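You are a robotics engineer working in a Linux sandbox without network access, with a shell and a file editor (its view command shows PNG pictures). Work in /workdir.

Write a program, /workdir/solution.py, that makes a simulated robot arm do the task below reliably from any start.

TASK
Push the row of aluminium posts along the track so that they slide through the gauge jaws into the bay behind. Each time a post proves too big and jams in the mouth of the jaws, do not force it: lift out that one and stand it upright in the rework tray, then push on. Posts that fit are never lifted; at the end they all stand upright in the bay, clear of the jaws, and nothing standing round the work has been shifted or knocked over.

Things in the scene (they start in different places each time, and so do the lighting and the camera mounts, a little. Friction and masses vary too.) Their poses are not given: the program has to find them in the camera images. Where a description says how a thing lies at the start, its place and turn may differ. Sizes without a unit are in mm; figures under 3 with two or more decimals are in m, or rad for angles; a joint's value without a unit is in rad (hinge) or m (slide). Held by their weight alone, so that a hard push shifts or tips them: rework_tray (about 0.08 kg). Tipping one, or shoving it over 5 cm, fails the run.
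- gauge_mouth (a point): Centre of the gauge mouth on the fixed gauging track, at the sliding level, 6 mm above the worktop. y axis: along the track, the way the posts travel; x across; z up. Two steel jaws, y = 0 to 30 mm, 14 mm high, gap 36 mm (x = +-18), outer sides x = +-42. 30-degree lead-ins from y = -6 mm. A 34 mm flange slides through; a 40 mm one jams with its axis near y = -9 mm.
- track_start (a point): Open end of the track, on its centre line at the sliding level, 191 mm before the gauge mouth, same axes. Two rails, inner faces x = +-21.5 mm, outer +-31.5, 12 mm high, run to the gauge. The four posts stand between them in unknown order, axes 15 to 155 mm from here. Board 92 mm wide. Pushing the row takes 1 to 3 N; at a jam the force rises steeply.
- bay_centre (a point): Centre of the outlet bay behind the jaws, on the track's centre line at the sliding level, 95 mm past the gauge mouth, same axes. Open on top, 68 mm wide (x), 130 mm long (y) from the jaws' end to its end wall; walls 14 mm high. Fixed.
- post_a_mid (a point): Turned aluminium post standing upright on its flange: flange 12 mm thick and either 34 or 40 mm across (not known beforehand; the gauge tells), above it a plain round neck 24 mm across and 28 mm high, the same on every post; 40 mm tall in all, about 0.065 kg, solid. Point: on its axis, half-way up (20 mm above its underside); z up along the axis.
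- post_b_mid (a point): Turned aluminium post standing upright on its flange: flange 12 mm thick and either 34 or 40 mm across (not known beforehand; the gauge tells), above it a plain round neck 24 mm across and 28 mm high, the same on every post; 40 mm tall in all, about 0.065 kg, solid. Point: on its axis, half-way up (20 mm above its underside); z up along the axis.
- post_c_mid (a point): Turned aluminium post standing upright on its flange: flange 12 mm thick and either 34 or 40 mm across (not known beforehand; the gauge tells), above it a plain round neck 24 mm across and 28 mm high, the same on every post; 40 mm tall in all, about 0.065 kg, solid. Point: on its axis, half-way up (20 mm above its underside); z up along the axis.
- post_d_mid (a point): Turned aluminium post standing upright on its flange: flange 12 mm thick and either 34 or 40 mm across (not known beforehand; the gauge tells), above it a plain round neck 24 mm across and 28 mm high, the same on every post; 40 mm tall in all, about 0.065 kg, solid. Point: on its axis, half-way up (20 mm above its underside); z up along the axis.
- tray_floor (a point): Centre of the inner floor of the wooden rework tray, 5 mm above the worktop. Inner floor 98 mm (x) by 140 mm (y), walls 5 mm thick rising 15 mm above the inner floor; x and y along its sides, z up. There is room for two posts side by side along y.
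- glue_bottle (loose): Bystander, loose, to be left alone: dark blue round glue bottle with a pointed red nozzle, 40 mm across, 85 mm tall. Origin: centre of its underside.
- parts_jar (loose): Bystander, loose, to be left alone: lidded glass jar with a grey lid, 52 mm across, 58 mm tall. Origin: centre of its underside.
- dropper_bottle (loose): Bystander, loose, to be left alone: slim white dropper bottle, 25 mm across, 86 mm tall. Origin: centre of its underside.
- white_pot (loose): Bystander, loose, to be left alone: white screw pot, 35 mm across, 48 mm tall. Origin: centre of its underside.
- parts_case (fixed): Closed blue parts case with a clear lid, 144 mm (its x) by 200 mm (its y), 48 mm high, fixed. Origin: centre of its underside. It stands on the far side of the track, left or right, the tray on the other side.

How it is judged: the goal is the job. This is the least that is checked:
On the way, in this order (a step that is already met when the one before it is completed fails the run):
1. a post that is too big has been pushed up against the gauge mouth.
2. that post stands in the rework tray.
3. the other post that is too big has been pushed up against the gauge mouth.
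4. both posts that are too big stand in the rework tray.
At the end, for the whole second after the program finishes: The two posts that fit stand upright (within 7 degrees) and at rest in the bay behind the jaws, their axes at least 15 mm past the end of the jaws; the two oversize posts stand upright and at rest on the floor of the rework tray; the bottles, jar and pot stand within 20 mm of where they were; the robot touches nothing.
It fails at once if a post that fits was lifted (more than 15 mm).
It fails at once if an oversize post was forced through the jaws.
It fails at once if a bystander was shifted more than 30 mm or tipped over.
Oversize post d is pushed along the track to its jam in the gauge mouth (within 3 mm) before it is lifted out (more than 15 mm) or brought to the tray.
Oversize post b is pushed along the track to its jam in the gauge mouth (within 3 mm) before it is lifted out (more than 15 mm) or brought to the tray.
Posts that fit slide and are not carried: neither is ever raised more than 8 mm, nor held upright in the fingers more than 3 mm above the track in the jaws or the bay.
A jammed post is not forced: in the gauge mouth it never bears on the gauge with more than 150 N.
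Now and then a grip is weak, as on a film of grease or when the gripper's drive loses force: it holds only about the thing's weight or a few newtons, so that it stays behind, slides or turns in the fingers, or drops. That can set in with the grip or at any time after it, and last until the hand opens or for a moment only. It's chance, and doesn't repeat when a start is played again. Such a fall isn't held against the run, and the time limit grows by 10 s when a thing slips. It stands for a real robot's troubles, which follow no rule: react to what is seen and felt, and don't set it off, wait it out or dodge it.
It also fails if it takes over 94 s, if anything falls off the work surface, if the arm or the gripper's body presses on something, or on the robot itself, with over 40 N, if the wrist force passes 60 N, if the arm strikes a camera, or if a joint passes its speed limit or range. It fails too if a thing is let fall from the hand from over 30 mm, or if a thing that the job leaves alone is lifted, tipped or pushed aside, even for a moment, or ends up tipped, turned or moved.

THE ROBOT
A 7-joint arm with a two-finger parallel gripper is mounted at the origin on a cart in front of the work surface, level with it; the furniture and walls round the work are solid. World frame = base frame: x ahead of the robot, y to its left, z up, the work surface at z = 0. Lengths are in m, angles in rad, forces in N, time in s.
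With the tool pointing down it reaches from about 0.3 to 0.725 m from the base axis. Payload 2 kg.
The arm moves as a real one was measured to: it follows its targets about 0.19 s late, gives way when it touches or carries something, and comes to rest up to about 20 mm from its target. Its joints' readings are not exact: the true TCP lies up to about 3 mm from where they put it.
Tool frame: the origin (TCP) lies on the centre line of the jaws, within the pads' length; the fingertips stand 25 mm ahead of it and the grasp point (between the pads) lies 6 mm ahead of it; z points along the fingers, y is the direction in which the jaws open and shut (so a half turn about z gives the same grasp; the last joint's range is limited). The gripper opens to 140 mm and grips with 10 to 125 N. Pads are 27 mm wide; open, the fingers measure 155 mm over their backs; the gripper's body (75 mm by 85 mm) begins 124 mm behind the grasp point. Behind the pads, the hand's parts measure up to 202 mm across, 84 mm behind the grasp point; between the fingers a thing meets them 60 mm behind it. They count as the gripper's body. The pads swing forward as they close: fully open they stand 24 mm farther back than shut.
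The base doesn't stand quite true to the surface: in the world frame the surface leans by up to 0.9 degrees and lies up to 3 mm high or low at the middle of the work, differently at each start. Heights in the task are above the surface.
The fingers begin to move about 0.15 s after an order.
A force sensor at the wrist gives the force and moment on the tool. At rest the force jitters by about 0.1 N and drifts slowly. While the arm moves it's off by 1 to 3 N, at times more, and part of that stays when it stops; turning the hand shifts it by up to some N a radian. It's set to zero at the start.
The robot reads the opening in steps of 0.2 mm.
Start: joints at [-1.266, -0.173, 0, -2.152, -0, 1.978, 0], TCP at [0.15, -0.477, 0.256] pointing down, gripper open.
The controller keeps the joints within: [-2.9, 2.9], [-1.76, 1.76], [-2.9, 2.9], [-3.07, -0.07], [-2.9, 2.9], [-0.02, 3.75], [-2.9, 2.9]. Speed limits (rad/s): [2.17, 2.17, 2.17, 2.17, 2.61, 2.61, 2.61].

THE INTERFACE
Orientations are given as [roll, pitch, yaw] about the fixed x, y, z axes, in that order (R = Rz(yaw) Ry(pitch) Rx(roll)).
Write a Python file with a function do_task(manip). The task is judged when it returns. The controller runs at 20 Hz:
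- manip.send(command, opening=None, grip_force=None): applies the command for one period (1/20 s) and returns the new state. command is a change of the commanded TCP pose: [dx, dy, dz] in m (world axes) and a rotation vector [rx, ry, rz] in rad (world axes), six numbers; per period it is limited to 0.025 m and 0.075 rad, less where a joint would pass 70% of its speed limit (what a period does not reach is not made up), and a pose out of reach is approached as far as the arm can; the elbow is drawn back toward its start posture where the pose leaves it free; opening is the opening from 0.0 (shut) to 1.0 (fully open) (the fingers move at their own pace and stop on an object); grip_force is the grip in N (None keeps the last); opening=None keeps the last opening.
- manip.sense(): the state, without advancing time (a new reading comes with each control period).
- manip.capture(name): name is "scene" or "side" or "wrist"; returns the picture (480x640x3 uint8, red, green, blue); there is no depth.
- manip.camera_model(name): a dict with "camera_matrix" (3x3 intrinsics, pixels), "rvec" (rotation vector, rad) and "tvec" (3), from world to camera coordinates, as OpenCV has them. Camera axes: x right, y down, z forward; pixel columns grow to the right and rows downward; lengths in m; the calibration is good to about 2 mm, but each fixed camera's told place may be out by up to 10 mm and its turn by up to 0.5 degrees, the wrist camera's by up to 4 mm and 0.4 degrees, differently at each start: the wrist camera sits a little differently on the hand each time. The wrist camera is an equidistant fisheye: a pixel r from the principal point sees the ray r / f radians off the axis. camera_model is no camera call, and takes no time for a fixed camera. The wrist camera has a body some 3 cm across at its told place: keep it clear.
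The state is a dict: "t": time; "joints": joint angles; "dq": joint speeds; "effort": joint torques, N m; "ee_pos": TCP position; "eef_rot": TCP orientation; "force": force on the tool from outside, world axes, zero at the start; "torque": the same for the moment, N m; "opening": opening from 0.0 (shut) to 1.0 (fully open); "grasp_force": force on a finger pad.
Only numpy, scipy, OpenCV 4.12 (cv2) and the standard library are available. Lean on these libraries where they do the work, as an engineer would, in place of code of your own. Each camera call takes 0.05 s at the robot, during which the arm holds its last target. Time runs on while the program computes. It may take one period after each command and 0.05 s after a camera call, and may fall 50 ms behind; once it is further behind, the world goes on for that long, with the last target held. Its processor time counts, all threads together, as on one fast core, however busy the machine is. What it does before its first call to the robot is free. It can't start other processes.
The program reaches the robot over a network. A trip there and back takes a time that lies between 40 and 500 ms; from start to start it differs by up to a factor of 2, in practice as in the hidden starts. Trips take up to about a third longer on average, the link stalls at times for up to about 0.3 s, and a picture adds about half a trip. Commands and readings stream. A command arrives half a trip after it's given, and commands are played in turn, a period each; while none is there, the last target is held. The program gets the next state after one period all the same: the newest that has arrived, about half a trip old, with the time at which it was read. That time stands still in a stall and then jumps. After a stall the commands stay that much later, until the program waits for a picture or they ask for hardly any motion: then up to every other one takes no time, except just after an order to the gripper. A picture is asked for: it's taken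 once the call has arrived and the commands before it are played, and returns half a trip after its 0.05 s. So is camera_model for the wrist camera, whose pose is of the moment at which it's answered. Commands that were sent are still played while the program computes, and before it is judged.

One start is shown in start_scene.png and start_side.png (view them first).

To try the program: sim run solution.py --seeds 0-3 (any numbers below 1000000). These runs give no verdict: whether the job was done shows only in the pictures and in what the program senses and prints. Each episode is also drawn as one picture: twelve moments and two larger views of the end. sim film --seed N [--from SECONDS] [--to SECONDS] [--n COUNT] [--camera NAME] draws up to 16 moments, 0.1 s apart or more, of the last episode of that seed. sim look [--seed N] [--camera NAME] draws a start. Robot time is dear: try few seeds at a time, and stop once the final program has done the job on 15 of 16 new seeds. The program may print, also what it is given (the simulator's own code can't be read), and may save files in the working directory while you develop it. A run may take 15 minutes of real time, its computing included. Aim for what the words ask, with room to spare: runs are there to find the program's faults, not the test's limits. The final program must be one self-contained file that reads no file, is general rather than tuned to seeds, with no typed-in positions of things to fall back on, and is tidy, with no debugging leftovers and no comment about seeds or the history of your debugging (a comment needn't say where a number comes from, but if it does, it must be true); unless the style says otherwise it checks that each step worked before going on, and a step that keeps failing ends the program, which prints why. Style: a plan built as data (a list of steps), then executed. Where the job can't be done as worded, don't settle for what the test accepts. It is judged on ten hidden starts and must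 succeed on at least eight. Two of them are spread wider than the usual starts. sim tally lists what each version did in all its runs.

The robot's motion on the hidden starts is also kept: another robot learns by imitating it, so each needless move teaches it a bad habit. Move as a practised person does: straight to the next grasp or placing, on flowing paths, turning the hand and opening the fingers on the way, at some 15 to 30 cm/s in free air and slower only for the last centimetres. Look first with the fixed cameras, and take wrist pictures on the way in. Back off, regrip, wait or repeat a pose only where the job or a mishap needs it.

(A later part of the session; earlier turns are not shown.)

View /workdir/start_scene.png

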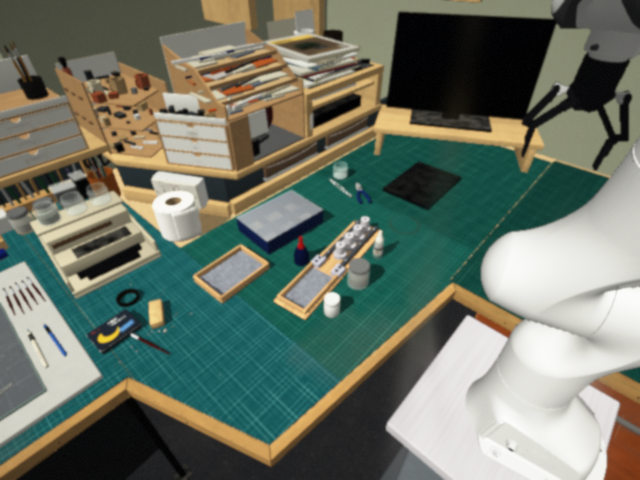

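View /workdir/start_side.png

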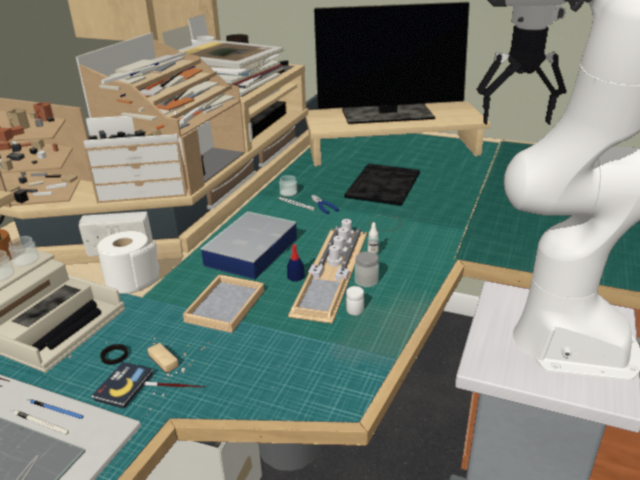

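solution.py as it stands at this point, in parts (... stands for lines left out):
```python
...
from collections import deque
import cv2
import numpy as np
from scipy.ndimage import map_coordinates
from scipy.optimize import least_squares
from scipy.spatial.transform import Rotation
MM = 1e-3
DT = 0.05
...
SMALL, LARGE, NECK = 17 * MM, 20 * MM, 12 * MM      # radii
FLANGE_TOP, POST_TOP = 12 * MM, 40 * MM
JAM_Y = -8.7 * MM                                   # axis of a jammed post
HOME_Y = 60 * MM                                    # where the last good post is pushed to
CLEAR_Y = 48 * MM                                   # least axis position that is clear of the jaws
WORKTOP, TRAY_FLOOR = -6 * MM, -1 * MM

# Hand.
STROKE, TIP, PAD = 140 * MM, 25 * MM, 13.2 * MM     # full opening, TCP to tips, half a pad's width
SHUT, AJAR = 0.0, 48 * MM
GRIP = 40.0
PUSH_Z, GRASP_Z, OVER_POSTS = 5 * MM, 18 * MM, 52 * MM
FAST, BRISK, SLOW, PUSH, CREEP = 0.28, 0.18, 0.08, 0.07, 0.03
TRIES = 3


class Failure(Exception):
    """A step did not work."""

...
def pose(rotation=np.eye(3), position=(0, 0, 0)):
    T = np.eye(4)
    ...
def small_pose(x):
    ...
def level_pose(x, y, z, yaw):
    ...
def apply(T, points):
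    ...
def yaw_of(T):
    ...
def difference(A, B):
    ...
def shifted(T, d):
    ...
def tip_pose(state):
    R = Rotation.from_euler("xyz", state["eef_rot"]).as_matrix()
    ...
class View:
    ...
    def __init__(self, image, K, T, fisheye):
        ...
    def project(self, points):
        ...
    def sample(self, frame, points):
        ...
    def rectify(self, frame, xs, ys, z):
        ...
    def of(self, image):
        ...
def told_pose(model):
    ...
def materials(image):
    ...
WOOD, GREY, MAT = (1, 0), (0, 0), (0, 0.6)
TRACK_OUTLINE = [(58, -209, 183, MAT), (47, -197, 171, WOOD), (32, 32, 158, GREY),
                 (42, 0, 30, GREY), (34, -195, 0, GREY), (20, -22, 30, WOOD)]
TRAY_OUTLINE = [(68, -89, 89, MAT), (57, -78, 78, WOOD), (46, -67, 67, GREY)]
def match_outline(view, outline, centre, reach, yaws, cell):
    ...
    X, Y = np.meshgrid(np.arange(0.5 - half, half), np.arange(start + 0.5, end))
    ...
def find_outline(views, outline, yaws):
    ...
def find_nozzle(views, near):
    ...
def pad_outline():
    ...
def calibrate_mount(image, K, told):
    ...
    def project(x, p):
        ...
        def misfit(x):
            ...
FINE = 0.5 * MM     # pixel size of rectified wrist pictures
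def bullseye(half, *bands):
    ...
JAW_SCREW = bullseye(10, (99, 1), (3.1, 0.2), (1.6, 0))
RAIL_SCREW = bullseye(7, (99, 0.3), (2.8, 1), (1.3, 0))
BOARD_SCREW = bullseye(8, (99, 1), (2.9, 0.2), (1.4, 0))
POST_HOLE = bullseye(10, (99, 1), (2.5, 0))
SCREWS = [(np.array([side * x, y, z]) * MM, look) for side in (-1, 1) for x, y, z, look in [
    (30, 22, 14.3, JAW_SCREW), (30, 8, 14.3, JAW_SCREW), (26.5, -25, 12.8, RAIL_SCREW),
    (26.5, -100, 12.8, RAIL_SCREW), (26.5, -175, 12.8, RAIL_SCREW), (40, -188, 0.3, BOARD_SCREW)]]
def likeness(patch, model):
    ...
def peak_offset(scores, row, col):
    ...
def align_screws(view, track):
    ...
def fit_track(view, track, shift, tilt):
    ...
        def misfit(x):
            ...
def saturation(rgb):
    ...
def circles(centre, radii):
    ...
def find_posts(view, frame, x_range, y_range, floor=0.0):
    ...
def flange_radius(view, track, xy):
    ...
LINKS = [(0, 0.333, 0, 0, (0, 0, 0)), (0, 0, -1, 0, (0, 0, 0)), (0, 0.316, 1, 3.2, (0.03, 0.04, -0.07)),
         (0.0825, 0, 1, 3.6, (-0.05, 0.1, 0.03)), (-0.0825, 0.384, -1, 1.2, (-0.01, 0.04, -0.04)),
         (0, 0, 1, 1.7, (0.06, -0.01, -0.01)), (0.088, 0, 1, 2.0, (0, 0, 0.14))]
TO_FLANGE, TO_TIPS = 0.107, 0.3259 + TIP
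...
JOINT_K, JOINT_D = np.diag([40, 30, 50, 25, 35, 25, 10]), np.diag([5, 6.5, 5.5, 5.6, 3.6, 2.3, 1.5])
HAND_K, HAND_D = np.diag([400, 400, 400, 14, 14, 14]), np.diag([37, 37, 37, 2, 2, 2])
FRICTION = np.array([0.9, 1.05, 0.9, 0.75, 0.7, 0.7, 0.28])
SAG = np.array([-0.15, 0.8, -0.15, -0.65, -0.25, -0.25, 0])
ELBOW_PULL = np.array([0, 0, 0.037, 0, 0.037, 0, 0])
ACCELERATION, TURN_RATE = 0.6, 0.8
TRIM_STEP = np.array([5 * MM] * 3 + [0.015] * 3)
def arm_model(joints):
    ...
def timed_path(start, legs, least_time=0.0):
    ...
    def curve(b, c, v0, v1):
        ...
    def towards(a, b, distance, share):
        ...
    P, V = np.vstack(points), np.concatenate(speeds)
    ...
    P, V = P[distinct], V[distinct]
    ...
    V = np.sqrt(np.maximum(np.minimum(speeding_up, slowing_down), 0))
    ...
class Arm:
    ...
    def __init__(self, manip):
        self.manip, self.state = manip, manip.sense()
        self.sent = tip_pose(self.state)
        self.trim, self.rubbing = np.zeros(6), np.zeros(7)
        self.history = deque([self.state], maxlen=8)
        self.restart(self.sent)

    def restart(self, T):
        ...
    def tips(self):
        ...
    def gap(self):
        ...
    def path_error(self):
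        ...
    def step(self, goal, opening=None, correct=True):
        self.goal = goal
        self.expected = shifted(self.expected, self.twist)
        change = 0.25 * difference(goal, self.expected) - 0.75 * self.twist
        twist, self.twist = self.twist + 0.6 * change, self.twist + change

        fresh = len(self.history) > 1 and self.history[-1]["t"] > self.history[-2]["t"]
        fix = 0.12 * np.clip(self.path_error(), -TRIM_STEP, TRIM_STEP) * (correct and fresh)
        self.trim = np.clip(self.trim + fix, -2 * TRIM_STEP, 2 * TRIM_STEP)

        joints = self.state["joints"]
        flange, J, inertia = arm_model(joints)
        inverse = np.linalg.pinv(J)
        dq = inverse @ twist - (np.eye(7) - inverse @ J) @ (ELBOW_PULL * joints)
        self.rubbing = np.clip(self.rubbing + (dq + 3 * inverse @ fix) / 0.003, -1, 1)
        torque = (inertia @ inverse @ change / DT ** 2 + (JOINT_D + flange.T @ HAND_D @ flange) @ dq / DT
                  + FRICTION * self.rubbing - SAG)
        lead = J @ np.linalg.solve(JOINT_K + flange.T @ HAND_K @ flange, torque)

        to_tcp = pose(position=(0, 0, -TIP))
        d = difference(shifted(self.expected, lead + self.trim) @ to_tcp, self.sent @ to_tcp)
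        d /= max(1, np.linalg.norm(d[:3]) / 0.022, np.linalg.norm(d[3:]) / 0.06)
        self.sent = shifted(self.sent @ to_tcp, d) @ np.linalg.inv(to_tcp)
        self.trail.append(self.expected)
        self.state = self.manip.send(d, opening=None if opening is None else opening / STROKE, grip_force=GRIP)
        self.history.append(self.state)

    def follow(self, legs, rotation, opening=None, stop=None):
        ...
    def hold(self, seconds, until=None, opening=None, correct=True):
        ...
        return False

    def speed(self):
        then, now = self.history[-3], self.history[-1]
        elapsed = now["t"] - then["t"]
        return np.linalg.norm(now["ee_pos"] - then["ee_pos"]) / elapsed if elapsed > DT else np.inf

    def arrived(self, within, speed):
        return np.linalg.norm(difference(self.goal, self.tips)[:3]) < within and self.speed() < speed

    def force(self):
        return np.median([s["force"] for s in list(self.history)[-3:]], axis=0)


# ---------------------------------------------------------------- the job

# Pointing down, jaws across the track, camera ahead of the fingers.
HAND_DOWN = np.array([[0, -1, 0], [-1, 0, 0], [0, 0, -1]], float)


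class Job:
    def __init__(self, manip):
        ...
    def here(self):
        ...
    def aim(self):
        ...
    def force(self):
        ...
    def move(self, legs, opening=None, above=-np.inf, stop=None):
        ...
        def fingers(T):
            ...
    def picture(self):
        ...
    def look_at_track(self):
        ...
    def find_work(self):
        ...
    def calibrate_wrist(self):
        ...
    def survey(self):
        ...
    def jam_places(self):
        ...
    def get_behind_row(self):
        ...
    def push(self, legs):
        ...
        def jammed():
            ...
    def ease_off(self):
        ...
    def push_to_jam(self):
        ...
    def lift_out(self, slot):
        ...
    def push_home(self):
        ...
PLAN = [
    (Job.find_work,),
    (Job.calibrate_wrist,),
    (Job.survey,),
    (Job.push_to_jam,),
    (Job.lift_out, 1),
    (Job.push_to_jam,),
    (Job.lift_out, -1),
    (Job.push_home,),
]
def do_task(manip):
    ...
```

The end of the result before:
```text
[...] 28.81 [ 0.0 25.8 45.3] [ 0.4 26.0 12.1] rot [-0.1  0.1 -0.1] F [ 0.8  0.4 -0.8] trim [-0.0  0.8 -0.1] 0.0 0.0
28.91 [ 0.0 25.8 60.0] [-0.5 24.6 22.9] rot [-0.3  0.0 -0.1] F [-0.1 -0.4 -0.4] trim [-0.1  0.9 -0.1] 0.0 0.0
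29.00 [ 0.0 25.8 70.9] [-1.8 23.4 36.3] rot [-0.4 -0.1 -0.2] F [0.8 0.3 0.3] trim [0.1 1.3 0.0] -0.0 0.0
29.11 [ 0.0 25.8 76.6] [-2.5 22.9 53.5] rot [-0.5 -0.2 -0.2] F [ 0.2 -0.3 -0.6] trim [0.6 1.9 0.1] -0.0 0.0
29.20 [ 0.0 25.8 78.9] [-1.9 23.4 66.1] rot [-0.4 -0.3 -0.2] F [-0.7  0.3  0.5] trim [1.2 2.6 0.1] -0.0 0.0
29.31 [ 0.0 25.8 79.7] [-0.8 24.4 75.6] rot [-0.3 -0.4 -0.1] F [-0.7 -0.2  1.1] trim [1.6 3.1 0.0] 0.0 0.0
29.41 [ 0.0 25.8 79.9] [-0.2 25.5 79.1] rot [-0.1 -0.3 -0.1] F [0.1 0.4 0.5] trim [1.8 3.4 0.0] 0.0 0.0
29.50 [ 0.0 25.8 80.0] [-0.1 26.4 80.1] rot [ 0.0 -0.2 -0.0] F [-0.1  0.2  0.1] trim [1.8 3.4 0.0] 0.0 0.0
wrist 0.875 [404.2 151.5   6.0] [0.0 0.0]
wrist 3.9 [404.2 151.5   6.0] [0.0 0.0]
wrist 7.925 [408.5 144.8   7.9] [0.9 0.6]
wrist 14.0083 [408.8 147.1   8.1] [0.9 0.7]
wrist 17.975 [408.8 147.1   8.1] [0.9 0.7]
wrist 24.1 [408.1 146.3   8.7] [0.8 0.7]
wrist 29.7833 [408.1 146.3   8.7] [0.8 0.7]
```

```bash
cd /workdir; cat > pv.py <<'E'
import pickle,sys,cv2,numpy as np
ims=[]
for t in sys.argv[1:]:
    d=pickle.load(open('data/r_%s.pkl'%t,'rb'))
    ims+=[p[1][:,:,::-1] for p in d['pics'][3:]]
while len(ims)%3: ims.append(ims[0]*0)
cv2.imwrite('w.png',np.vstack([np.hstack(ims[i:i+3]) for i in range(0,len(ims),3)]))
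E
python pv.py 3127900 3467543; sim film --seed 0 --from 18.5 --to 21.5 --n 6 --camera side
```

View /workdir/w.png

```text
picture: /workdir/pics/part_0_0.png
```

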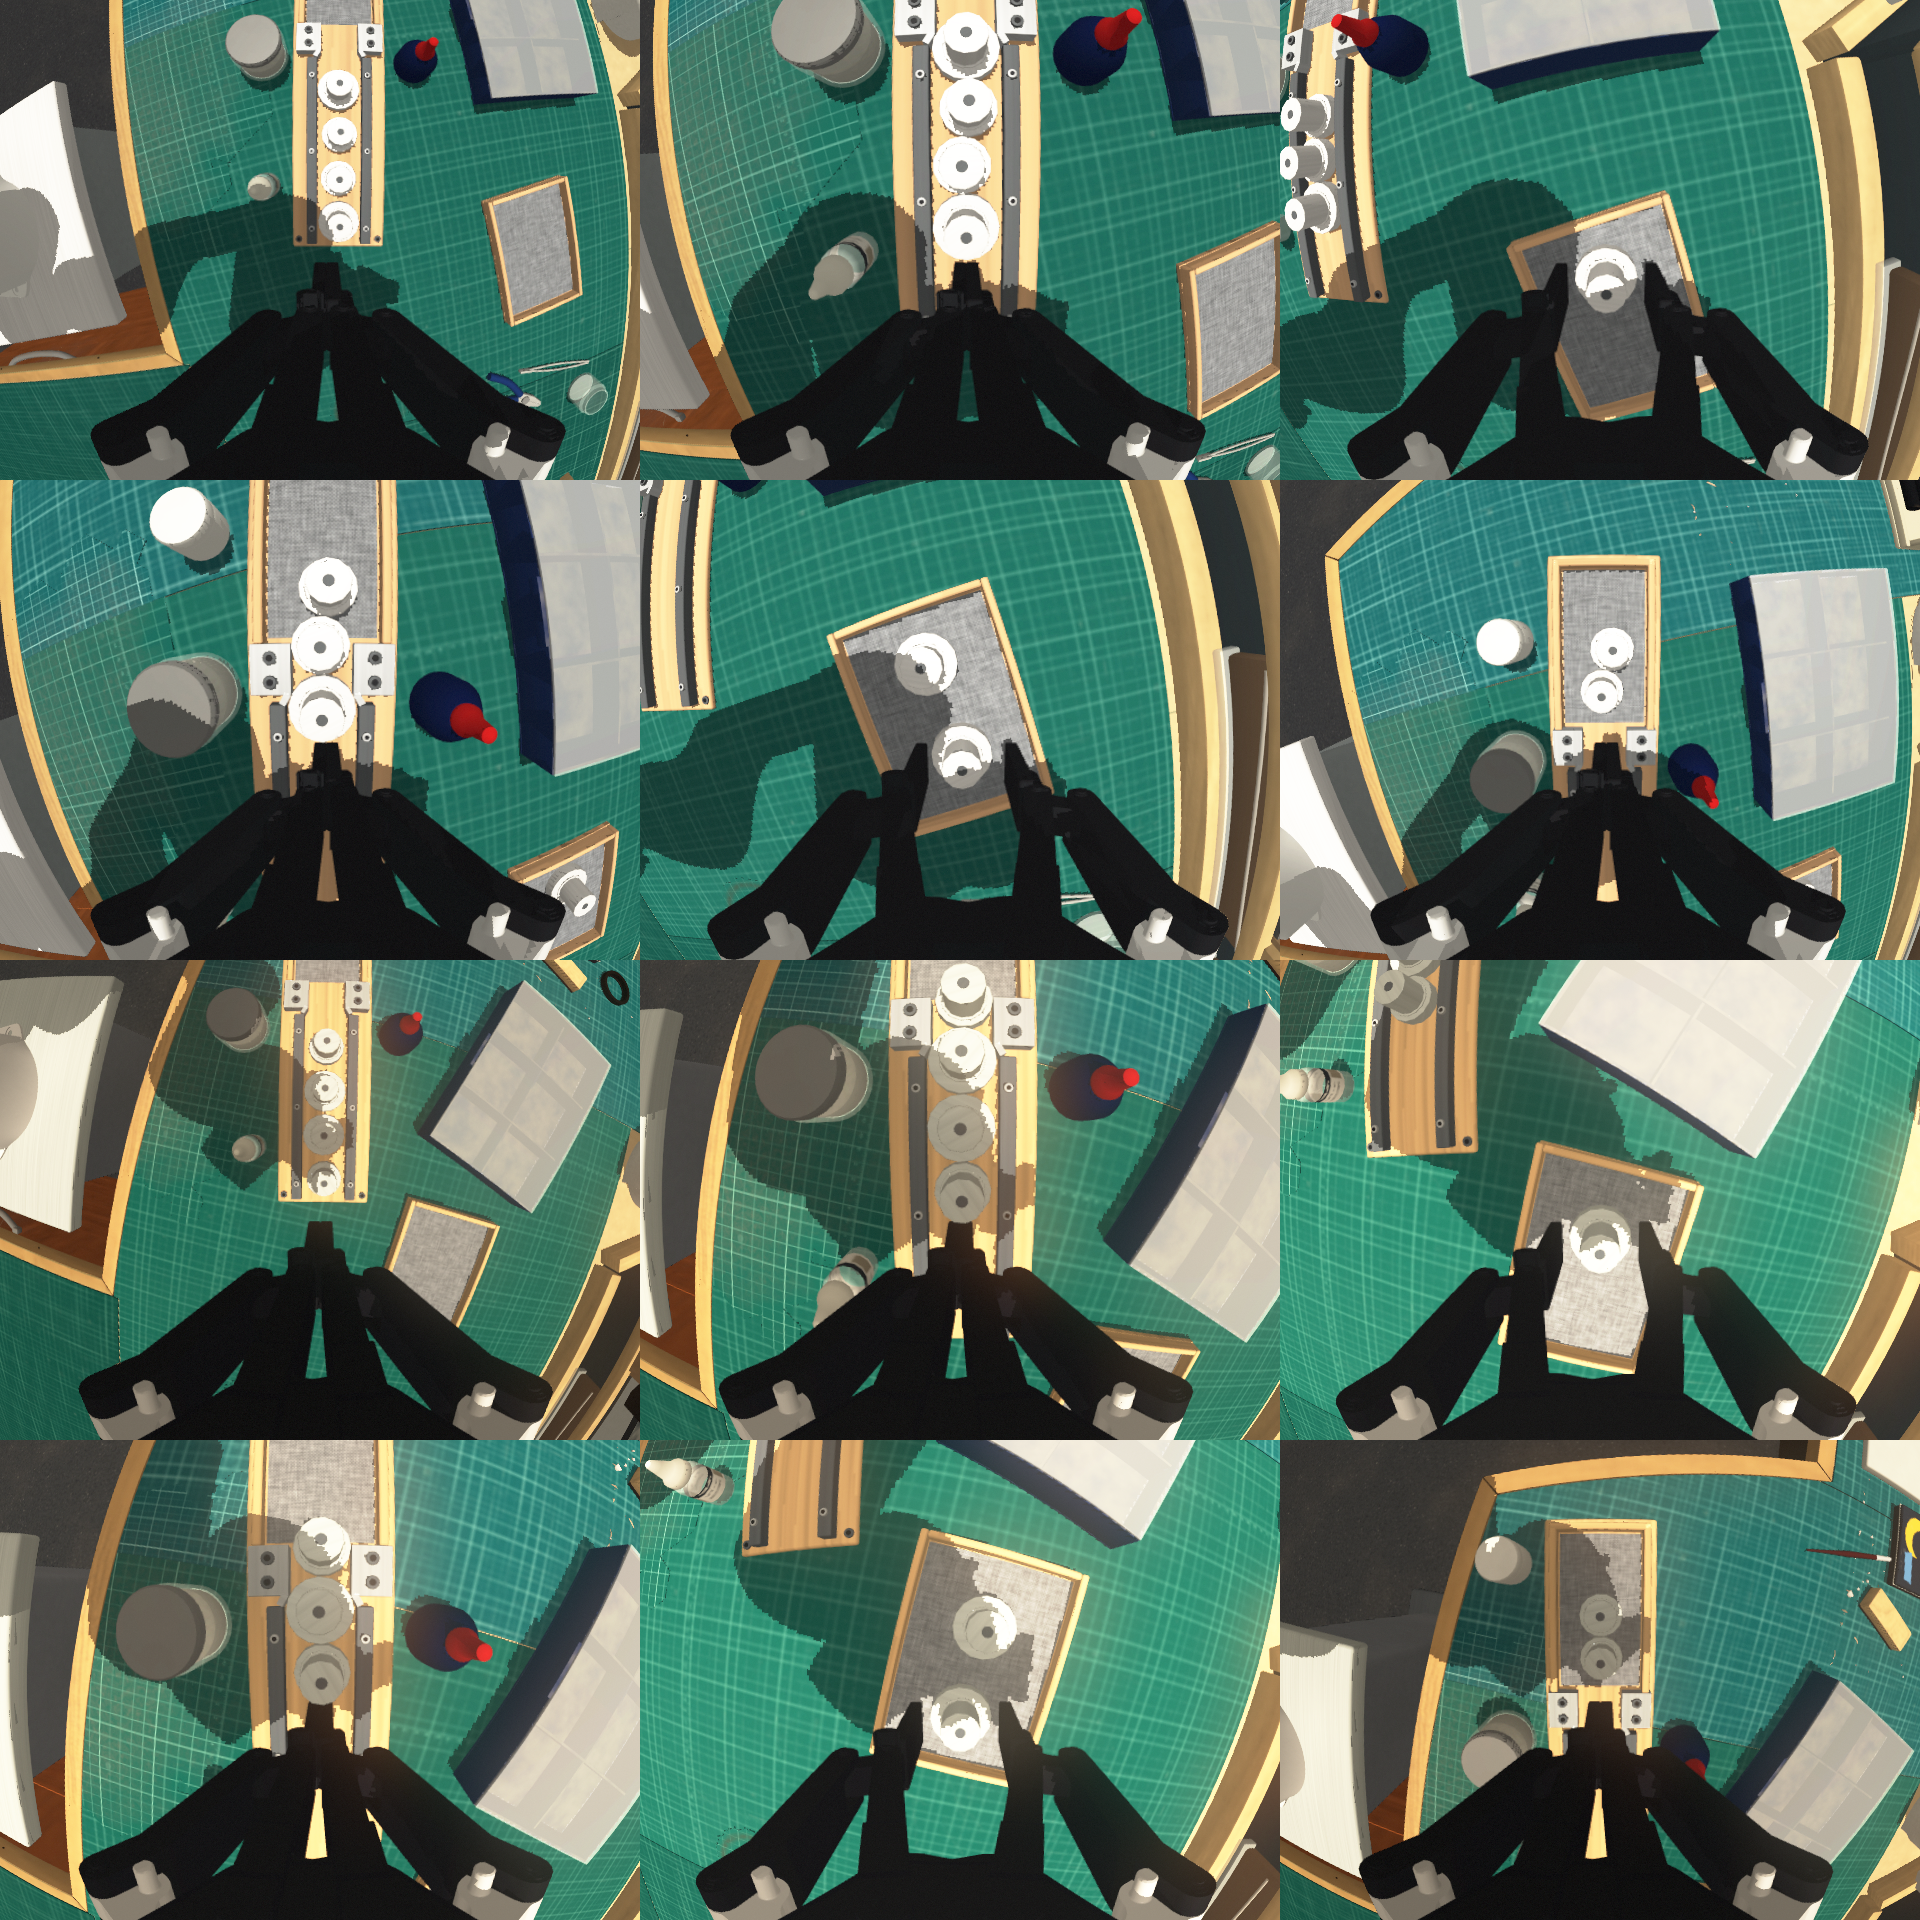

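```bash
cd /workdir; python - <<'E'
s=open('solution.py').read()
s=s[:s.index('# ---------------------------------------------------------------- the job')]
s=s.replace("SHUT, AJAR = 0.0, 48 * MM\nGRIP = 40.0\n","SHUT, AJAR, EMPTY = 0.0, 44 * MM, 10 * MM            # openings; below EMPTY nothing is held\nGRIP, FIRM_GRIP = 40.0, 80.0\n")
s=s.replace("PUSH_Z, GRASP_Z, OVER_POSTS = 5 * MM, 18 * MM, 52 * MM\n","PUSH_Z, GRASP_Z = 5 * MM, 18 * MM\nOVER_POSTS, CARRY_Z, OVER_ALL = 52 * MM, 85 * MM, 125 * MM\nBOTTLE_BERTH = 60 * MM\n")
s=s.replace("""        self.trim, self.rubbing = np.zeros(6), np.zeros(7)
""","""        self.trim, self.rubbing = np.zeros(6), np.zeros(7)
        self.grip, self.zero = GRIP, np.zeros(3)
""")
s=s.replace("""        fix = 0.12 * np.clip(self.path_error(), -TRIM_STEP, TRIM_STEP) * (correct and fresh)
""","""        free = np.linalg.norm(self.force()) < 3
        fix = 0.12 * np.clip(self.path_error(), -TRIM_STEP, TRIM_STEP) * (correct and fresh and free)
""")
s=s.replace("grip_force=GRIP)","grip_force=self.grip)")
s=s[:s.index("    def arrived(")]+'''    def settle(self):
        self.hold(1.0, lambda: self.speed() < 0.012)

    def give_way(self):
        """Drop what is left of the path and stay where the hand has got to."""
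        self.restart(pose(self.goal[:3, :3], self.tips[:3, 3]))

    def force(self):
        return np.median([s["force"] for s in list(self.history)[-3:]], axis=0) - self.zero

    def tare(self):
        self.zero = np.mean([s["force"] for s in self.history], axis=0)


# ---------------------------------------------------------------- the job

# Pointing down, jaws across the track, camera ahead of the fingers.
HAND_DOWN = np.array([[0, -1, 0], [-1, 0, 0], [0, 0, -1]], float)
CAMERA_AHEAD = 74 * MM


class Job:
    """What is known of the scene, and the steps that the plan is made of."""

    def __init__(self, manip):
        self.manip, self.arm = manip, Arm(manip)
        self.K = self.mount = self.track = self.tray = self.bottle = None
        self.row = []           # likely flange radii of the posts on the track, rearmost first
        self.rear = None        # y of the rearmost post's axis
        self.others = []        # x, y of the posts that stay on the track while a reject is moved
        self.reject = None      # x, y and underside height of the post to be taken to the tray
        self.placed = []        # x, y of the posts in the tray

    # -- moving and looking

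    def here(self):
        return apply(np.linalg.inv(self.track), self.arm.tips[:3, 3])

    def aim(self):
        return apply(np.linalg.inv(self.track), self.arm.goal[:3, 3])

    def force(self):
        return self.arm.force() @ self.track[:3, :3]

    def move(self, legs, opening=None, above=-np.inf, stop=None, turn=0.0):
        """Follow legs; the fingers go to an opening once they are above a height. True if stop() ended it."""
        to_track = np.linalg.inv(self.track)
        world = [(apply(self.track, point), speed, radius) for point, speed, radius in legs]
        rotation = (self.track @ level_pose(0, 0, 0, turn))[:3, :3] @ HAND_DOWN

        def fingers(T):
            return opening if apply(to_track, T[:3, 3])[2] > above else None

        def watch():
            if stop and stop():
                return True
            if np.linalg.norm(self.arm.force()) > 22:
                self.arm.give_way()
                raise Failure("the hand ran into something")
            return False

        return self.arm.follow(world, rotation, fingers, watch)

    def across(self, to):
        """Legs up from here and across to above a place, keeping wide of the glue bottle."""
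        start, end = self.aim()[:2], np.asarray(to[:2])
        z = CARRY_Z if self.bottle is not None and min(start[0], end[0]) > -30 * MM else OVER_ALL
        legs = [([*start, z], BRISK, 25 * MM)] if self.aim()[2] < z - 5 * MM else []
        if self.bottle is not None:
            share = (self.bottle - start) @ (end - start) / (np.sum((end - start) ** 2) + 1e-9)
            offset = start + share * (end - start) - self.bottle
            if 0 < share < 1 and np.linalg.norm(offset) < BOTTLE_BERTH:
                side = np.array([start[1] - end[1], end[0] - start[0]])
                side *= np.copysign(BOTTLE_BERTH, side @ offset) / np.linalg.norm(side)
                legs.append(([*(self.bottle + side), z], FAST, 40 * MM))
        return legs + [([*end, z], FAST, 35 * MM)]

    def rise(self, z):
        """Legs straight up to a height, if the hand is below it."""
        return [([*self.aim()[:2], z], BRISK, 18 * MM)] if self.aim()[2] < z - 5 * MM else []

    def picture(self):
        image = self.manip.capture("wrist")
        return View(image, self.K, tip_pose(self.manip.sense()) @ self.mount, True)

    def look_at_track(self):
        """Refresh the track frame from here; the picture, and the posts seen on the track."""
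        view = self.picture()
        track = fit_track(view, self.track, 1.5 * MM, 0.004)
        if track is not None:
            self.track = track
        posts = find_posts(view, self.track, (-20 * MM, 20 * MM), (-0.19, 0.15))
        return view, [xy for xy in posts if abs(xy[0]) < 8 * MM or xy[1] > 30 * MM]

    # -- finding the work

    def find_work(self):
        """Find the track, the tray and the glue bottle in the fixed cameras."""
        views = []
        for name in ("scene", "side"):
            model = self.manip.camera_model(name)
            views.append(View(self.manip.capture(name), model["camera_matrix"], told_pose(model), False))
        maps = [view.of(materials(view.image)) for view in views]
        track = find_outline(maps, TRACK_OUTLINE, np.radians(np.arange(-180, 180, 6)))
        tray = find_outline(maps, TRAY_OUTLINE, np.radians(np.arange(-90, 90, 10)))
        if track is None or tray is None:
            raise Failure("the fixed cameras do not show the track and the tray")
        self.track = level_pose(*track[:2], -WORKTOP, track[2])
        to_track = np.linalg.inv(self.track)
        self.tray = to_track @ level_pose(*tray[:2], TRAY_FLOOR - WORKTOP, tray[2])
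        nozzle = find_nozzle(views, track[:2])
        self.bottle = None if nozzle is None else apply(to_track, [*nozzle, 0])[:2]

    def calibrate_wrist(self):
        """Find how the wrist camera sits on the hand."""
        model = self.manip.camera_model("wrist")
        self.K = model["camera_matrix"]
        told = np.linalg.inv(tip_pose(self.manip.sense())) @ told_pose(model)
        self.mount = calibrate_mount(self.manip.capture("wrist"), self.K, told)

    def approach(self):
        """Bring the camera over the track, with the shut fingers above its open end."""
        self.move([([0, -0.195, 0.15], FAST, 0)], SHUT)

    def shift_view(self):
        """Move the camera, and with it the arm's shadow, a little."""
        self.move([(self.aim() + [8 * MM, 12 * MM, 15 * MM], BRISK, 0)], SHUT)

    def survey(self):
        """Fix the track exactly and find the four posts."""
        self.arm.settle()
        self.arm.tare()
        view = self.picture()
        track = fit_track(view, align_screws(view, self.track), 6 * MM, 0.008)
        if track is None:
            raise Failure("the wrist camera does not show the track's screws")
        turned = level_pose(0, 0, 0, yaw_of(self.track) - yaw_of(track))
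        self.track, self.tray = track, turned @ self.tray
        posts = find_posts(view, track, (-8 * MM, 8 * MM), (-0.19, -0.01))
        if len(posts) != 4:
            raise Failure(f"{len(posts)} posts seen on the track instead of 4")
        self.row, self.rear = [flange_radius(view, track, xy) for xy in posts], posts[0][1]
        print("DBG posts", np.round(np.array(posts) * 1e3, 1).tolist(), self.row, self.tray[:2, 3], self.bottle)

    def review_row(self):
        """After a push that went wrong, rise and see where the row is now."""
        y = max(self.rear, min(self.aim()[1], HOME_Y)) if abs(self.aim()[0]) < 10 * MM else self.rear
        self.move(self.rise(OVER_ALL) + [([0, y - 30 * MM, OVER_ALL + 20 * MM], BRISK, 0)], SHUT, OVER_POSTS)
        self.arm.settle()
        self.arm.tare()
        view, posts = self.look_at_track()
        if not posts:
            raise Failure("no post is seen on the track")
        sizes = [flange_radius(view, self.track, xy) if xy[1] < 0 else SMALL for xy in posts]
        self.row, self.rear = (sizes + self.row[len(sizes):])[:len(self.row)], posts[0][1]

    # -- pushing

    def push(self, stroke):
        """Come down behind the row and push it at flange height along a stroke; True if it jammed."""
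        arm = self.arm
        y = self.rear - self.row[0] - PAD - 9 * MM
        over = self.aim()[2] > OVER_POSTS
        legs = [([0, y, OVER_POSTS + 12 * MM], FAST, 25 * MM)] if over else self.across([0, y])
        legs += [([0, y, 22 * MM], BRISK, 0), ([0, y, PUSH_Z], SLOW, 6 * MM)]
        legs += [([0, end, PUSH_Z], speed, 0) for end, speed in stroke]

        def jammed():
            here, force = self.here(), self.force()
            if here[2] > FLANGE_TOP and force[2] > 8:
                arm.give_way()
                raise Failure("the fingers came down on something")
            if here[2] > OVER_POSTS:
                arm.tare()
            stalled = arm.speed() < 0.012 and self.aim()[1] - here[1] > 8 * MM
            return -force[1] > (5 if stalled else 15)

        return self.move(legs, SHUT, OVER_POSTS, jammed) or arm.hold(0.25, jammed)

    def ease_off(self):
        """Take the load off the row and part the fingers from the flange; the y they had reached."""
        y = self.here()[1]
        self.arm.restart(pose(self.arm.goal[:3, :3], apply(self.track, [0, y, PUSH_Z])))
        self.move([([0, y - 4 * MM, PUSH_Z], SLOW, 0)])
        self.arm.hold(0.6, lambda: self.here()[1] < y - 2 * MM and self.arm.speed() < 0.015)
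        return y

    def push_to_jam(self):
        """Push the row until it is felt to jam, and see that a large post stands in the gauge mouth."""
        # Where the fingertips would be with each post of the closed-up row jammed.
        places = np.array([JAM_Y - LARGE - 2 * sum(self.row[:n]) - PAD for n in range(len(self.row))])
        first = min((y for y, radius in zip(places, self.row) if radius == LARGE), default=places[-1])
        slow_from = max(first - 6 * MM, self.rear - self.row[0] - PAD)
        jammed = self.push([(slow_from, PUSH), (max(places[0], slow_from) + 30 * MM, CREEP)])
        y = self.ease_off()
        if not jammed:
            raise Failure("no post jammed")
        view, posts = self.look_at_track()
        index = int(np.argmin(abs(places - y)))
        print("DBG jam", self.arm.state["t"], y * 1e3, places[index] * 1e3, np.round(np.array(posts) * 1e3, 1).tolist())
        at_mouth = [xy for xy in posts if abs(xy[1] - JAM_Y) < 2.5 * MM]
        if not at_mouth:
            raise Failure("the row stopped, but no post is seen in the gauge mouth")
        if LARGE not in (self.row[index], flange_radius(view, self.track, at_mouth[0])):
            raise Failure("the post stuck in the gauge mouth looks as if it should fit")
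        self.reject = np.r_[at_mouth[0], 0]
        del self.row[index]
        self.rear = y + PAD + self.row[0] if index else JAM_Y + LARGE + SMALL
        self.others = [xy for xy in posts if xy is not at_mouth[0]]

    def push_home(self):
        """Push the good posts clear of the jaws, withdraw, and see that they stand in the bay."""
        if self.rear < CLEAR_Y and self.push([(HOME_Y - SMALL - PAD, PUSH)]):
            self.ease_off()
            raise Failure("the posts that are left do not slide into the bay")
        if self.aim()[2] < OVER_POSTS:
            back = self.aim() - [0, 4 * MM, 0]
            self.move([(back, SLOW, 3 * MM), ([*back[:2], CARRY_Z], BRISK, 0)])
        self.arm.settle()
        _, posts = self.look_at_track()
        print("DBG bay", np.round(np.array(posts) * 1e3, 1).tolist())
        home = sum(xy[1] > CLEAR_Y for xy in posts)
        if home != len(self.row):
            raise Failure(f"{home} posts seen upright in the bay instead of {len(self.row)}")

    # -- taking a reject to the tray

    def in_tray(self, xy):
        return np.all(abs(apply(np.linalg.inv(self.tray), [*xy, 0])[:2]) < [38 * MM, 59 * MM])

    def free_slot(self):
        """The tray's far slot, or the place in it that is farthest from the post already there."""
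        slots = [apply(self.tray, [0, side * 30 * MM, 0]) for side in (-1, 1)]
        taken = self.placed[0] if self.placed else np.zeros(2)
        slot = max(slots, key=lambda p: np.linalg.norm(p[:2] - taken))
        if self.placed and np.linalg.norm(slot[:2] - taken) < 52 * MM:
            corners = [apply(self.tray, [x * MM, y * MM, 0]) for x in (-18, 18) for y in (-39, 39)]
            slot = max(corners, key=lambda p: np.linalg.norm(p[:2] - taken))
        return slot

    def roomy_turn(self, xy):
        """The least turn of the hand that keeps the open fingers away from what stands near a place."""
        if abs(xy[0]) < 8 * MM:
            return 0.0
        near = np.array(self.others + self.placed + ([] if self.bottle is None else [self.bottle]))

        def room(turn):
            fingers = xy + np.outer([-1, 1], [np.cos(turn), np.sin(turn)]) * 35 * MM
            return min(np.linalg.norm(fingers[:, None] - near, axis=2).min(), 50 * MM) - abs(turn) * MM

        return max(np.radians(np.arange(-75, 76, 15)), key=room) if len(near) else 0.0

    def grasp(self):
        """Close the fingers on the reject's neck; returns the hand's turn."""
        arm, (x, y, floor) = self.arm, self.reject
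        target, turn = np.array([x, y, floor + GRASP_Z]), self.roomy_turn(self.reject[:2])
        if abs(turn) > 0.3:
            self.move([([x, y, CARRY_Z], BRISK, 0)], AJAR, turn=turn)
        legs = self.rise(OVER_POSTS) + [([x, y, floor + OVER_POSTS], BRISK, 18 * MM), (target, 0.12, 0)]

        def blocked():
            return self.force()[2] > 8

        def there():
            return np.all(abs(self.here() - target) < np.array([2.5, 4, 5]) * MM)

        if not self.move(legs, AJAR, FLANGE_TOP + 2 * MM, blocked, turn):
            arm.hold(1.0, lambda: there() or blocked())
        if blocked():
            arm.give_way()
            raise Failure("the fingers came down on something")
        arm.grip = GRIP
        for _ in range(TRIES):
            arm.hold(0.9, lambda: arm.state["grasp_force"] > 0.7 * GRIP or arm.gap < EMPTY, SHUT, False)
            print("DBG grip", arm.state["t"], self.here() * 1e3, arm.gap, arm.state["grasp_force"])
            if not EMPTY < arm.gap < 2 * NECK + 6 * MM:
                raise Failure("the fingers did not close on the post's neck")
            if arm.state["grasp_force"] > 0.7 * GRIP:
                break
            arm.hold(0.8, lambda: arm.gap > 2 * NECK + 5 * MM, AJAR, False)
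        return turn

    def carry(self, slot, turn):
        """Lift the post, carry it over a slot and lower it until the floor is felt."""
        arm, target = self.arm, slot + [0, 0, GRASP_Z]
        legs = [(self.aim() + [0, 0, 15 * MM], 0.1, 0)] + self.across(slot)
        legs += [(target + [0, 0, 24 * MM], BRISK, 0), (target + [0, 0, 7 * MM], SLOW, 0),
                 (target - [0, 0, 12 * MM], CREEP, 0)]

        def ended():
            if arm.state["grasp_force"] < 0.6 * GRIP:
                arm.grip = FIRM_GRIP
            if arm.gap > 2 * NECK - 9 * MM and arm.state["grasp_force"] > 0:
                self.reject = np.r_[self.here()[:2], WORKTOP]
            offset = self.here() - target
            if np.linalg.norm(offset[:2]) > 15 * MM or offset[2] > 28 * MM:
                arm.tare()
                return arm.gap < EMPTY
            return arm.gap < EMPTY or self.force()[2] > (5 if offset[2] > 8 * MM else 3)

        self.move(legs, stop=ended, turn=turn)
        print("DBG down", arm.state["t"], (self.here() - target) * 1e3, arm.gap, arm.state["grasp_force"])
        if arm.gap < EMPTY:
            raise Failure("the post slipped out of the fingers")
        arm.give_way()

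    def take_to_tray(self):
        """Lift the reject out, stand it in the tray, and see that it stands there."""
        if self.reject is None:
            return
        slot = self.free_slot()
        self.carry(slot, self.grasp())
        self.arm.hold(1.0, lambda: self.arm.gap > 2 * NECK + 8 * MM, AJAR, False)
        x, y, _ = self.here()
        seen = find_posts(self.picture(), self.track, (x - 8 * MM, x + 8 * MM), (y - 8 * MM, y + 8 * MM), TRAY_FLOOR)
        print("DBG tray", [(xy - slot[:2]) * 1e3 for xy in seen])
        if not seen or not self.in_tray(seen[0]):
            raise Failure("the post is not seen upright in the tray")
        self.placed.append(seen[0])
        self.reject = None

    def find_reject(self):
        """After a mishap, look down on where the reject was last and find where it stands now."""
        self.arm.grip, last = GRIP, self.reject[:2]
        if self.arm.gap > EMPTY:
            self.arm.hold(1.0, lambda: self.arm.gap > 2 * NECK + 8 * MM, AJAR, False)
        for ahead in (35 * MM, CAMERA_AHEAD, 10 * MM):
            self.move(self.rise(CARRY_Z + 15 * MM) + [([last[0], last[1] - ahead, OVER_ALL], BRISK, 0)], AJAR)
            self.arm.settle()
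            self.arm.tare()
            view = self.picture()
            seen = find_posts(view, self.track, last[0] + np.array([-0.1, 0.1]), last[1] + np.array([-0.1, 0.1]))
            known = self.others + self.placed
            seen = [xy for xy in seen if all(np.linalg.norm(xy - other) > 18 * MM for other in known)
                    and not (abs(xy[0]) < 20 * MM and xy[1] > 15 * MM)]
            print("DBG search", self.arm.state["t"], last, seen)
            if seen:
                break
        else:
            raise Failure("the dropped post is not seen upright anywhere near")
        x, y = min(seen, key=lambda xy: np.linalg.norm(xy - last))
        floor = 0.0 if abs(x) < 46 * MM else TRAY_FLOOR if self.in_tray((x, y)) else WORKTOP
        near = np.array([-6 * MM, 6 * MM])
        xy = (find_posts(view, self.track, x + near, y + near, floor) or [np.array([x, y])])[0]
        self.reject = np.r_[xy, floor]
        if self.in_tray(xy):
            self.placed.append(xy)
            self.reject = None


# Each step, and what is done before it is tried again.
PLAN = [
    (Job.find_work, None),
    (Job.calibrate_wrist, None),
    (Job.approach, None),
    (Job.survey, Job.shift_view),
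    (Job.push_to_jam, Job.review_row),
    (Job.take_to_tray, Job.find_reject),
    (Job.push_to_jam, Job.review_row),
    (Job.take_to_tray, Job.find_reject),
    (Job.push_home, Job.review_row),
]


def run_step(job, step, remedy):
    """Try a step a few times; True once it has worked."""
    for attempt in range(TRIES + 1):
        try:
            if attempt and remedy:
                remedy(job)
            step(job)
            return True
        except Failure as failure:
            print(f"{step.__name__}: {failure}")
    return False


def do_task(manip):
    job = Job(manip)
    for step, remedy in PLAN:
        if not run_step(job, step, remedy):
            print(f"Stopped: {step.__name__} keeps failing.")
            return
    print("Done: the posts that fit are in the bay, the oversize ones in the tray.")
'''
open('solution.py','w').write(s)
E
cat > touch.py <<'E'

def _touch(job):
    for y in (-0.02,-0.17):
        job.move([([0,y,0.03],FAST,0),([0,y,0.008],SLOW,0)],SHUT);job.arm.settle();job.arm.hold(.4);job.arm.tare()
        job.move([([0,y,-0.012],0.012,0)],stop=lambda:job.force()[2]>2)
        print('DBG touch',job.here()*1e3);job.arm.give_way();job.move([([0,y,0.03],FAST,0)])
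PLAN.append((_touch,None))
E
cat > go.sh <<'E'
#!/bin/bash
cd /workdir; cat solution.py $2 wrap.py > dev.py; sim run dev.py --seeds $1 | grep -v "drawn, picture"
E
./go.sh 2-7 touch.py
```

```text
seed 2: ran (38.53 s, 0.39 s of it while the program computed)
  peaks (forces smoothed over 0.04 s; joint_speed as a share of its limit): {'wrist_N': 11.45, 'joint_speed': 0.44}
  printed:
    DBG posts [[0.9, -170.6], [-0.1, -126.4], [0.4, -84.1], [0.5, -40.2]] [0.017, 0.017, 0.02, 0.02] [ 0.155 -0.141] [0.059 0.033]
    DBG jam 6.9417 -146.17228092100476 -149.9 [[-3.6, -168.7], [1.6, -119.4], [-1.7, -86.2], [-1.4, -49.6], [0.1, -9.5]]
    DBG grip 9.4 [-0.578 -9.346 17.173] 0.021632 39.23444462008774
    DBG down 12.2 [ 1.49   0.919 -2.149] 0.021632 39.29607077501714
    DBG tray [array([1.703, 1.904])]
    DBG jam 16.6917 -107.48949858382348 -109.9 [[-1.2, -131.4], [2.3, -79.1], [-4.5, -46.0], [-0.0, -9.2]]
    DBG grip 19.1667 [-1.326 -8.696 17.085] 0.021632 39.44398951716721
    DBG down 21.825 [ 0.084  1.238 -0.642] 0.021632 39.223952097818255
    DBG tray [array([2.339, 2.799])]
    DBG bay [[-3.3, -35.0], [1.1, 57.8], [-5.4, 91.2]]
    DBG touch [  0.27  -19.739  -1.075]
    DBG touch [   1.428 -169.333   -4.349]
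    Done: the posts that fit are in the bay, the oversize ones in the tray.
    tag 3102124
seed 3: ran (45.29 s, 0.38 s of it while the program computed)
  peaks (forces smoothed over 0.04 s; joint_speed as a share of its limit): {'wrist_N': 10.77, 'joint_speed': 0.5}
  printed:
    DBG posts [[0.2, -170.1], [1.0, -127.1], [0.3, -82.8], [-0.1, -40.2]] [0.017, 0.02, 0.017, 0.02] [ 0.176 -0.174] [0.061 0.021]
    DBG jam 6.7 -146.34749281200718 -149.9 [[-4.2, -119.2], [-0.5, -82.2], [4.4, -46.0]]
    push_to_jam: the row stopped, but no post is seen in the gauge mouth
    DBG jam 11.0083 -145.9743426294301 -149.9 [[-4.2, -119.2], [4.6, -46.0], [-0.6, -10.2]]
    DBG grip 13.5 [ -0.209 -10.361  17.39 ] 0.021424 39.65077590197325
    DBG down 16.3917 [ 2.969  1.921 -0.929] 0.021424 39.882380459457636
    DBG tray [array([3.039, 3.381])]
    DBG jam 21.4417 -74.6048733923684 -75.9 [[-3.2, -45.3], [0.7, 28.2]]
    push_to_jam: the row stopped, but no post is seen in the gauge mouth
    DBG jam 25.8333 -72.59963158454792 -75.9 [[-3.6, -45.2], [0.2, -8.9], [0.7, 28.2]]
    DBG grip 27.8083 [-0.744 -9.237 17.135] 0.021424 39.030714305117726
    DBG down 30.3083 [1.915 0.118 6.544] 0.018303999999999997 84.0236046910286
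    DBG tray [array([2.506, 1.928])]
    DBG bay [[-0.4, 57.1], [4.5, 90.9]]
    DBG touch [  0.029 -20.029  -2.083]
    DBG touch [   1.118 -170.216   -3.105]
    Done: the posts that fit are in the bay, the oversize ones in the tray.
    tag 3211143
seed 4: ran (37.56 s, 0.38 s of it while the program computed)
  peaks (forces smoothed over 0.04 s; joint_speed as a share of its limit): {'wrist_N': 11.14, 'joint_speed': 0.47}
  printed:
    DBG posts [[0.1, -170.1], [0.8, -126.2], [0.7, -84.1], [0.6, -38.8]] [0.017, 0.02, 0.02, 0.017] [ 0.172 -0.076] [0.059 0.039]
    DBG jam 7.7583 -112.34440829821548 -115.90000000000002 [[0.4, -85.8], [0.7, -49.0], [0.3, -9.1], [-0.8, 28.1]]
    DBG grip 10.2 [-0.763 -9.319 16.635] 0.021632 39.09924111329019
    DBG down 12.85 [ 0.894  0.74  -2.285] 0.021632 39.60539021529257
    DBG tray [array([1.263, 1.4  ])]
    DBG jam 17.3167 -74.66299542038465 -75.9 [[0.3, -45.8], [0.1, -9.2], [-0.7, 28.1]]
    DBG grip 19.4583 [-0.36  -7.678 17.016] 0.021424 39.02424423024058
    DBG down 22.0083 [ 0.735  0.636 -0.957] 0.021424 39.54751381650567
    DBG tray [array([ 0.999, -0.672])]
    DBG bay [[1.8, 59.4], [-3.3, 92.9]]
    DBG touch [  0.156 -19.491  -2.384]
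    DBG touch [   1.298 -170.095   -5.749]
    Done: the posts that fit are in the bay, the oversize ones in the tray.
    tag 3301707
seed 5: ran (37.96 s, 0.33 s of it while the program computed)
  peaks (forces smoothed over 0.04 s; joint_speed as a share of its limit): {'wrist_N': 11.32, 'joint_speed': 0.4}
  printed:
    DBG posts [[1.1, -170.9], [-0.2, -125.8], [0.1, -82.8], [1.0, -38.8]] [0.02, 0.017, 0.017, 0.02] [0.148 0.157] [ 0.065 -0.018]
    DBG jam 7.0833 -146.10527086203209 -149.9 [[1.7, -116.0], [-4.2, -79.8], [-4.1, -45.7], [0.3, -9.3]]
    DBG grip 9.5917 [-0.724 -9.688 16.87 ] 0.021632 39.077737145125866
    DBG down 12.4417 [ 1.486 -0.029  2.01 ] 0.021632 39.68180503696203
    DBG tray [array([ 1.903, -1.187])]
    DBG jam 18.9083 -40.9148925278508 -41.9 [[0.2, -8.4], [-0.8, 28.6], [4.1, 62.2]]
    DBG grip 20.9083 [ 0.562 -9.611 17.916] 0.021424 40.73512885719538
    DBG down 23.6083 [1.192 0.497 1.822] 0.021424 41.24792234972119
    DBG tray [array([1.273, 1.128])]
    DBG bay [[-2.6, -140.6], [-1.4, 59.3], [7.1, 92.3]]
    DBG touch [  0.902 -19.399  -1.266]
    DBG touch [   1.288 -170.632   -2.606]
    Done: the posts that fit are in the bay, the oversize ones in the tray.
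    tag 3471367
seed 6: ran (40.22 s, 0.41 s of it while the program computed)
  peaks (forces smoothed over 0.04 s; joint_speed as a share of its limit): {'wrist_N': 12.6, 'joint_speed': 0.53}
  printed:
    DBG posts [[0.6, -171.2], [-0.3, -127.6], [-0.3, -82.6], [1.4, -39.2]] [0.017, 0.02, 0.02, 0.017] [0.253 0.166] [0.064 0.006]
    DBG jam 7.6917 -113.22440358576019 -115.90000000000002 [[1.0, -86.0], [0.7, -49.1], [0.0, -9.0], [1.2, 28.3]]
    DBG grip 9.875 [-0.648 -9.367 16.335] 0.021632 39.292027121409774
    DBG down 12.975 [ 1.261 -1.635  4.31 ] 0.021632 39.63556381640956
    DBG tray [array([ 1.426, -4.43 ])]
    DBG jam 18.725 -75.00411268628851 -75.9 [[2.6, -45.4], [0.1, -9.0], [1.1, 28.5]]
    DBG grip 21.2833 [-0.146 -7.917 17.09 ] 0.021424 39.12965225055814
    DBG down 24.4333 [ 1.149 -3.428  4.32 ] 0.021424 39.69350712373853
    DBG tray [array([ 3.064, -3.418])]
    DBG bay [[1.7, 59.7], [0.2, 93.7]]
    DBG touch [  0.383 -19.679  -0.77 ]
    DBG touch [   1.169 -170.598   -3.015]
    Done: the posts that fit are in the bay, the oversize ones in the tray.
    tag 3531359
seed 7: ran (37.2 s, 0.38 s of it while the program computed)
  peaks (forces smoothed over 0.04 s; joint_speed as a share of its limit): {'wrist_N': 10.0, 'joint_speed': 0.51}
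  printed:
    DBG posts [[-0.1, -170.2], [-0.7, -126.4], [0.4, -83.0], [-0.2, -39.8]] [0.02, 0.02, 0.017, 0.017] [ 0.259 -0.104] [ 0.061 -0.002]
    DBG jam 8.0583 -79.10731734734155 -81.9 [[1.5, -48.4], [0.1, -8.7], [1.1, 28.3], [-2.5, 61.9]]
    DBG grip 10.1167 [-0.482 -8.511 15.918] 0.021632 39.02515111200046
    DBG down 13.225 [-4.15   0.071  3.166] 0.021632 39.29247069172561
    DBG tray [array([1.412, 2.256])]
    DBG jam 18.4 -40.99930198456254 -41.9 [[0.3, -8.0], [1.3, 29.1], [-2.2, 62.4]]
    DBG grip 20.3 [ 0.463 -7.377 17.039] 0.021424 41.31880195811391
    DBG down 23.25 [1.909 1.099 0.463] 0.021424 41.5359253808856
    DBG tray [array([2.157, 0.301])]
    DBG bay [[1.2, 59.4], [-4.5, 92.7]]
    DBG touch [  0.166 -20.006  -0.296]
    DBG touch [   1.559 -170.942   -0.534]
    Done: the posts that fit are in the bay, the oversize ones in the tray.
    tag 3157464
6 run
```

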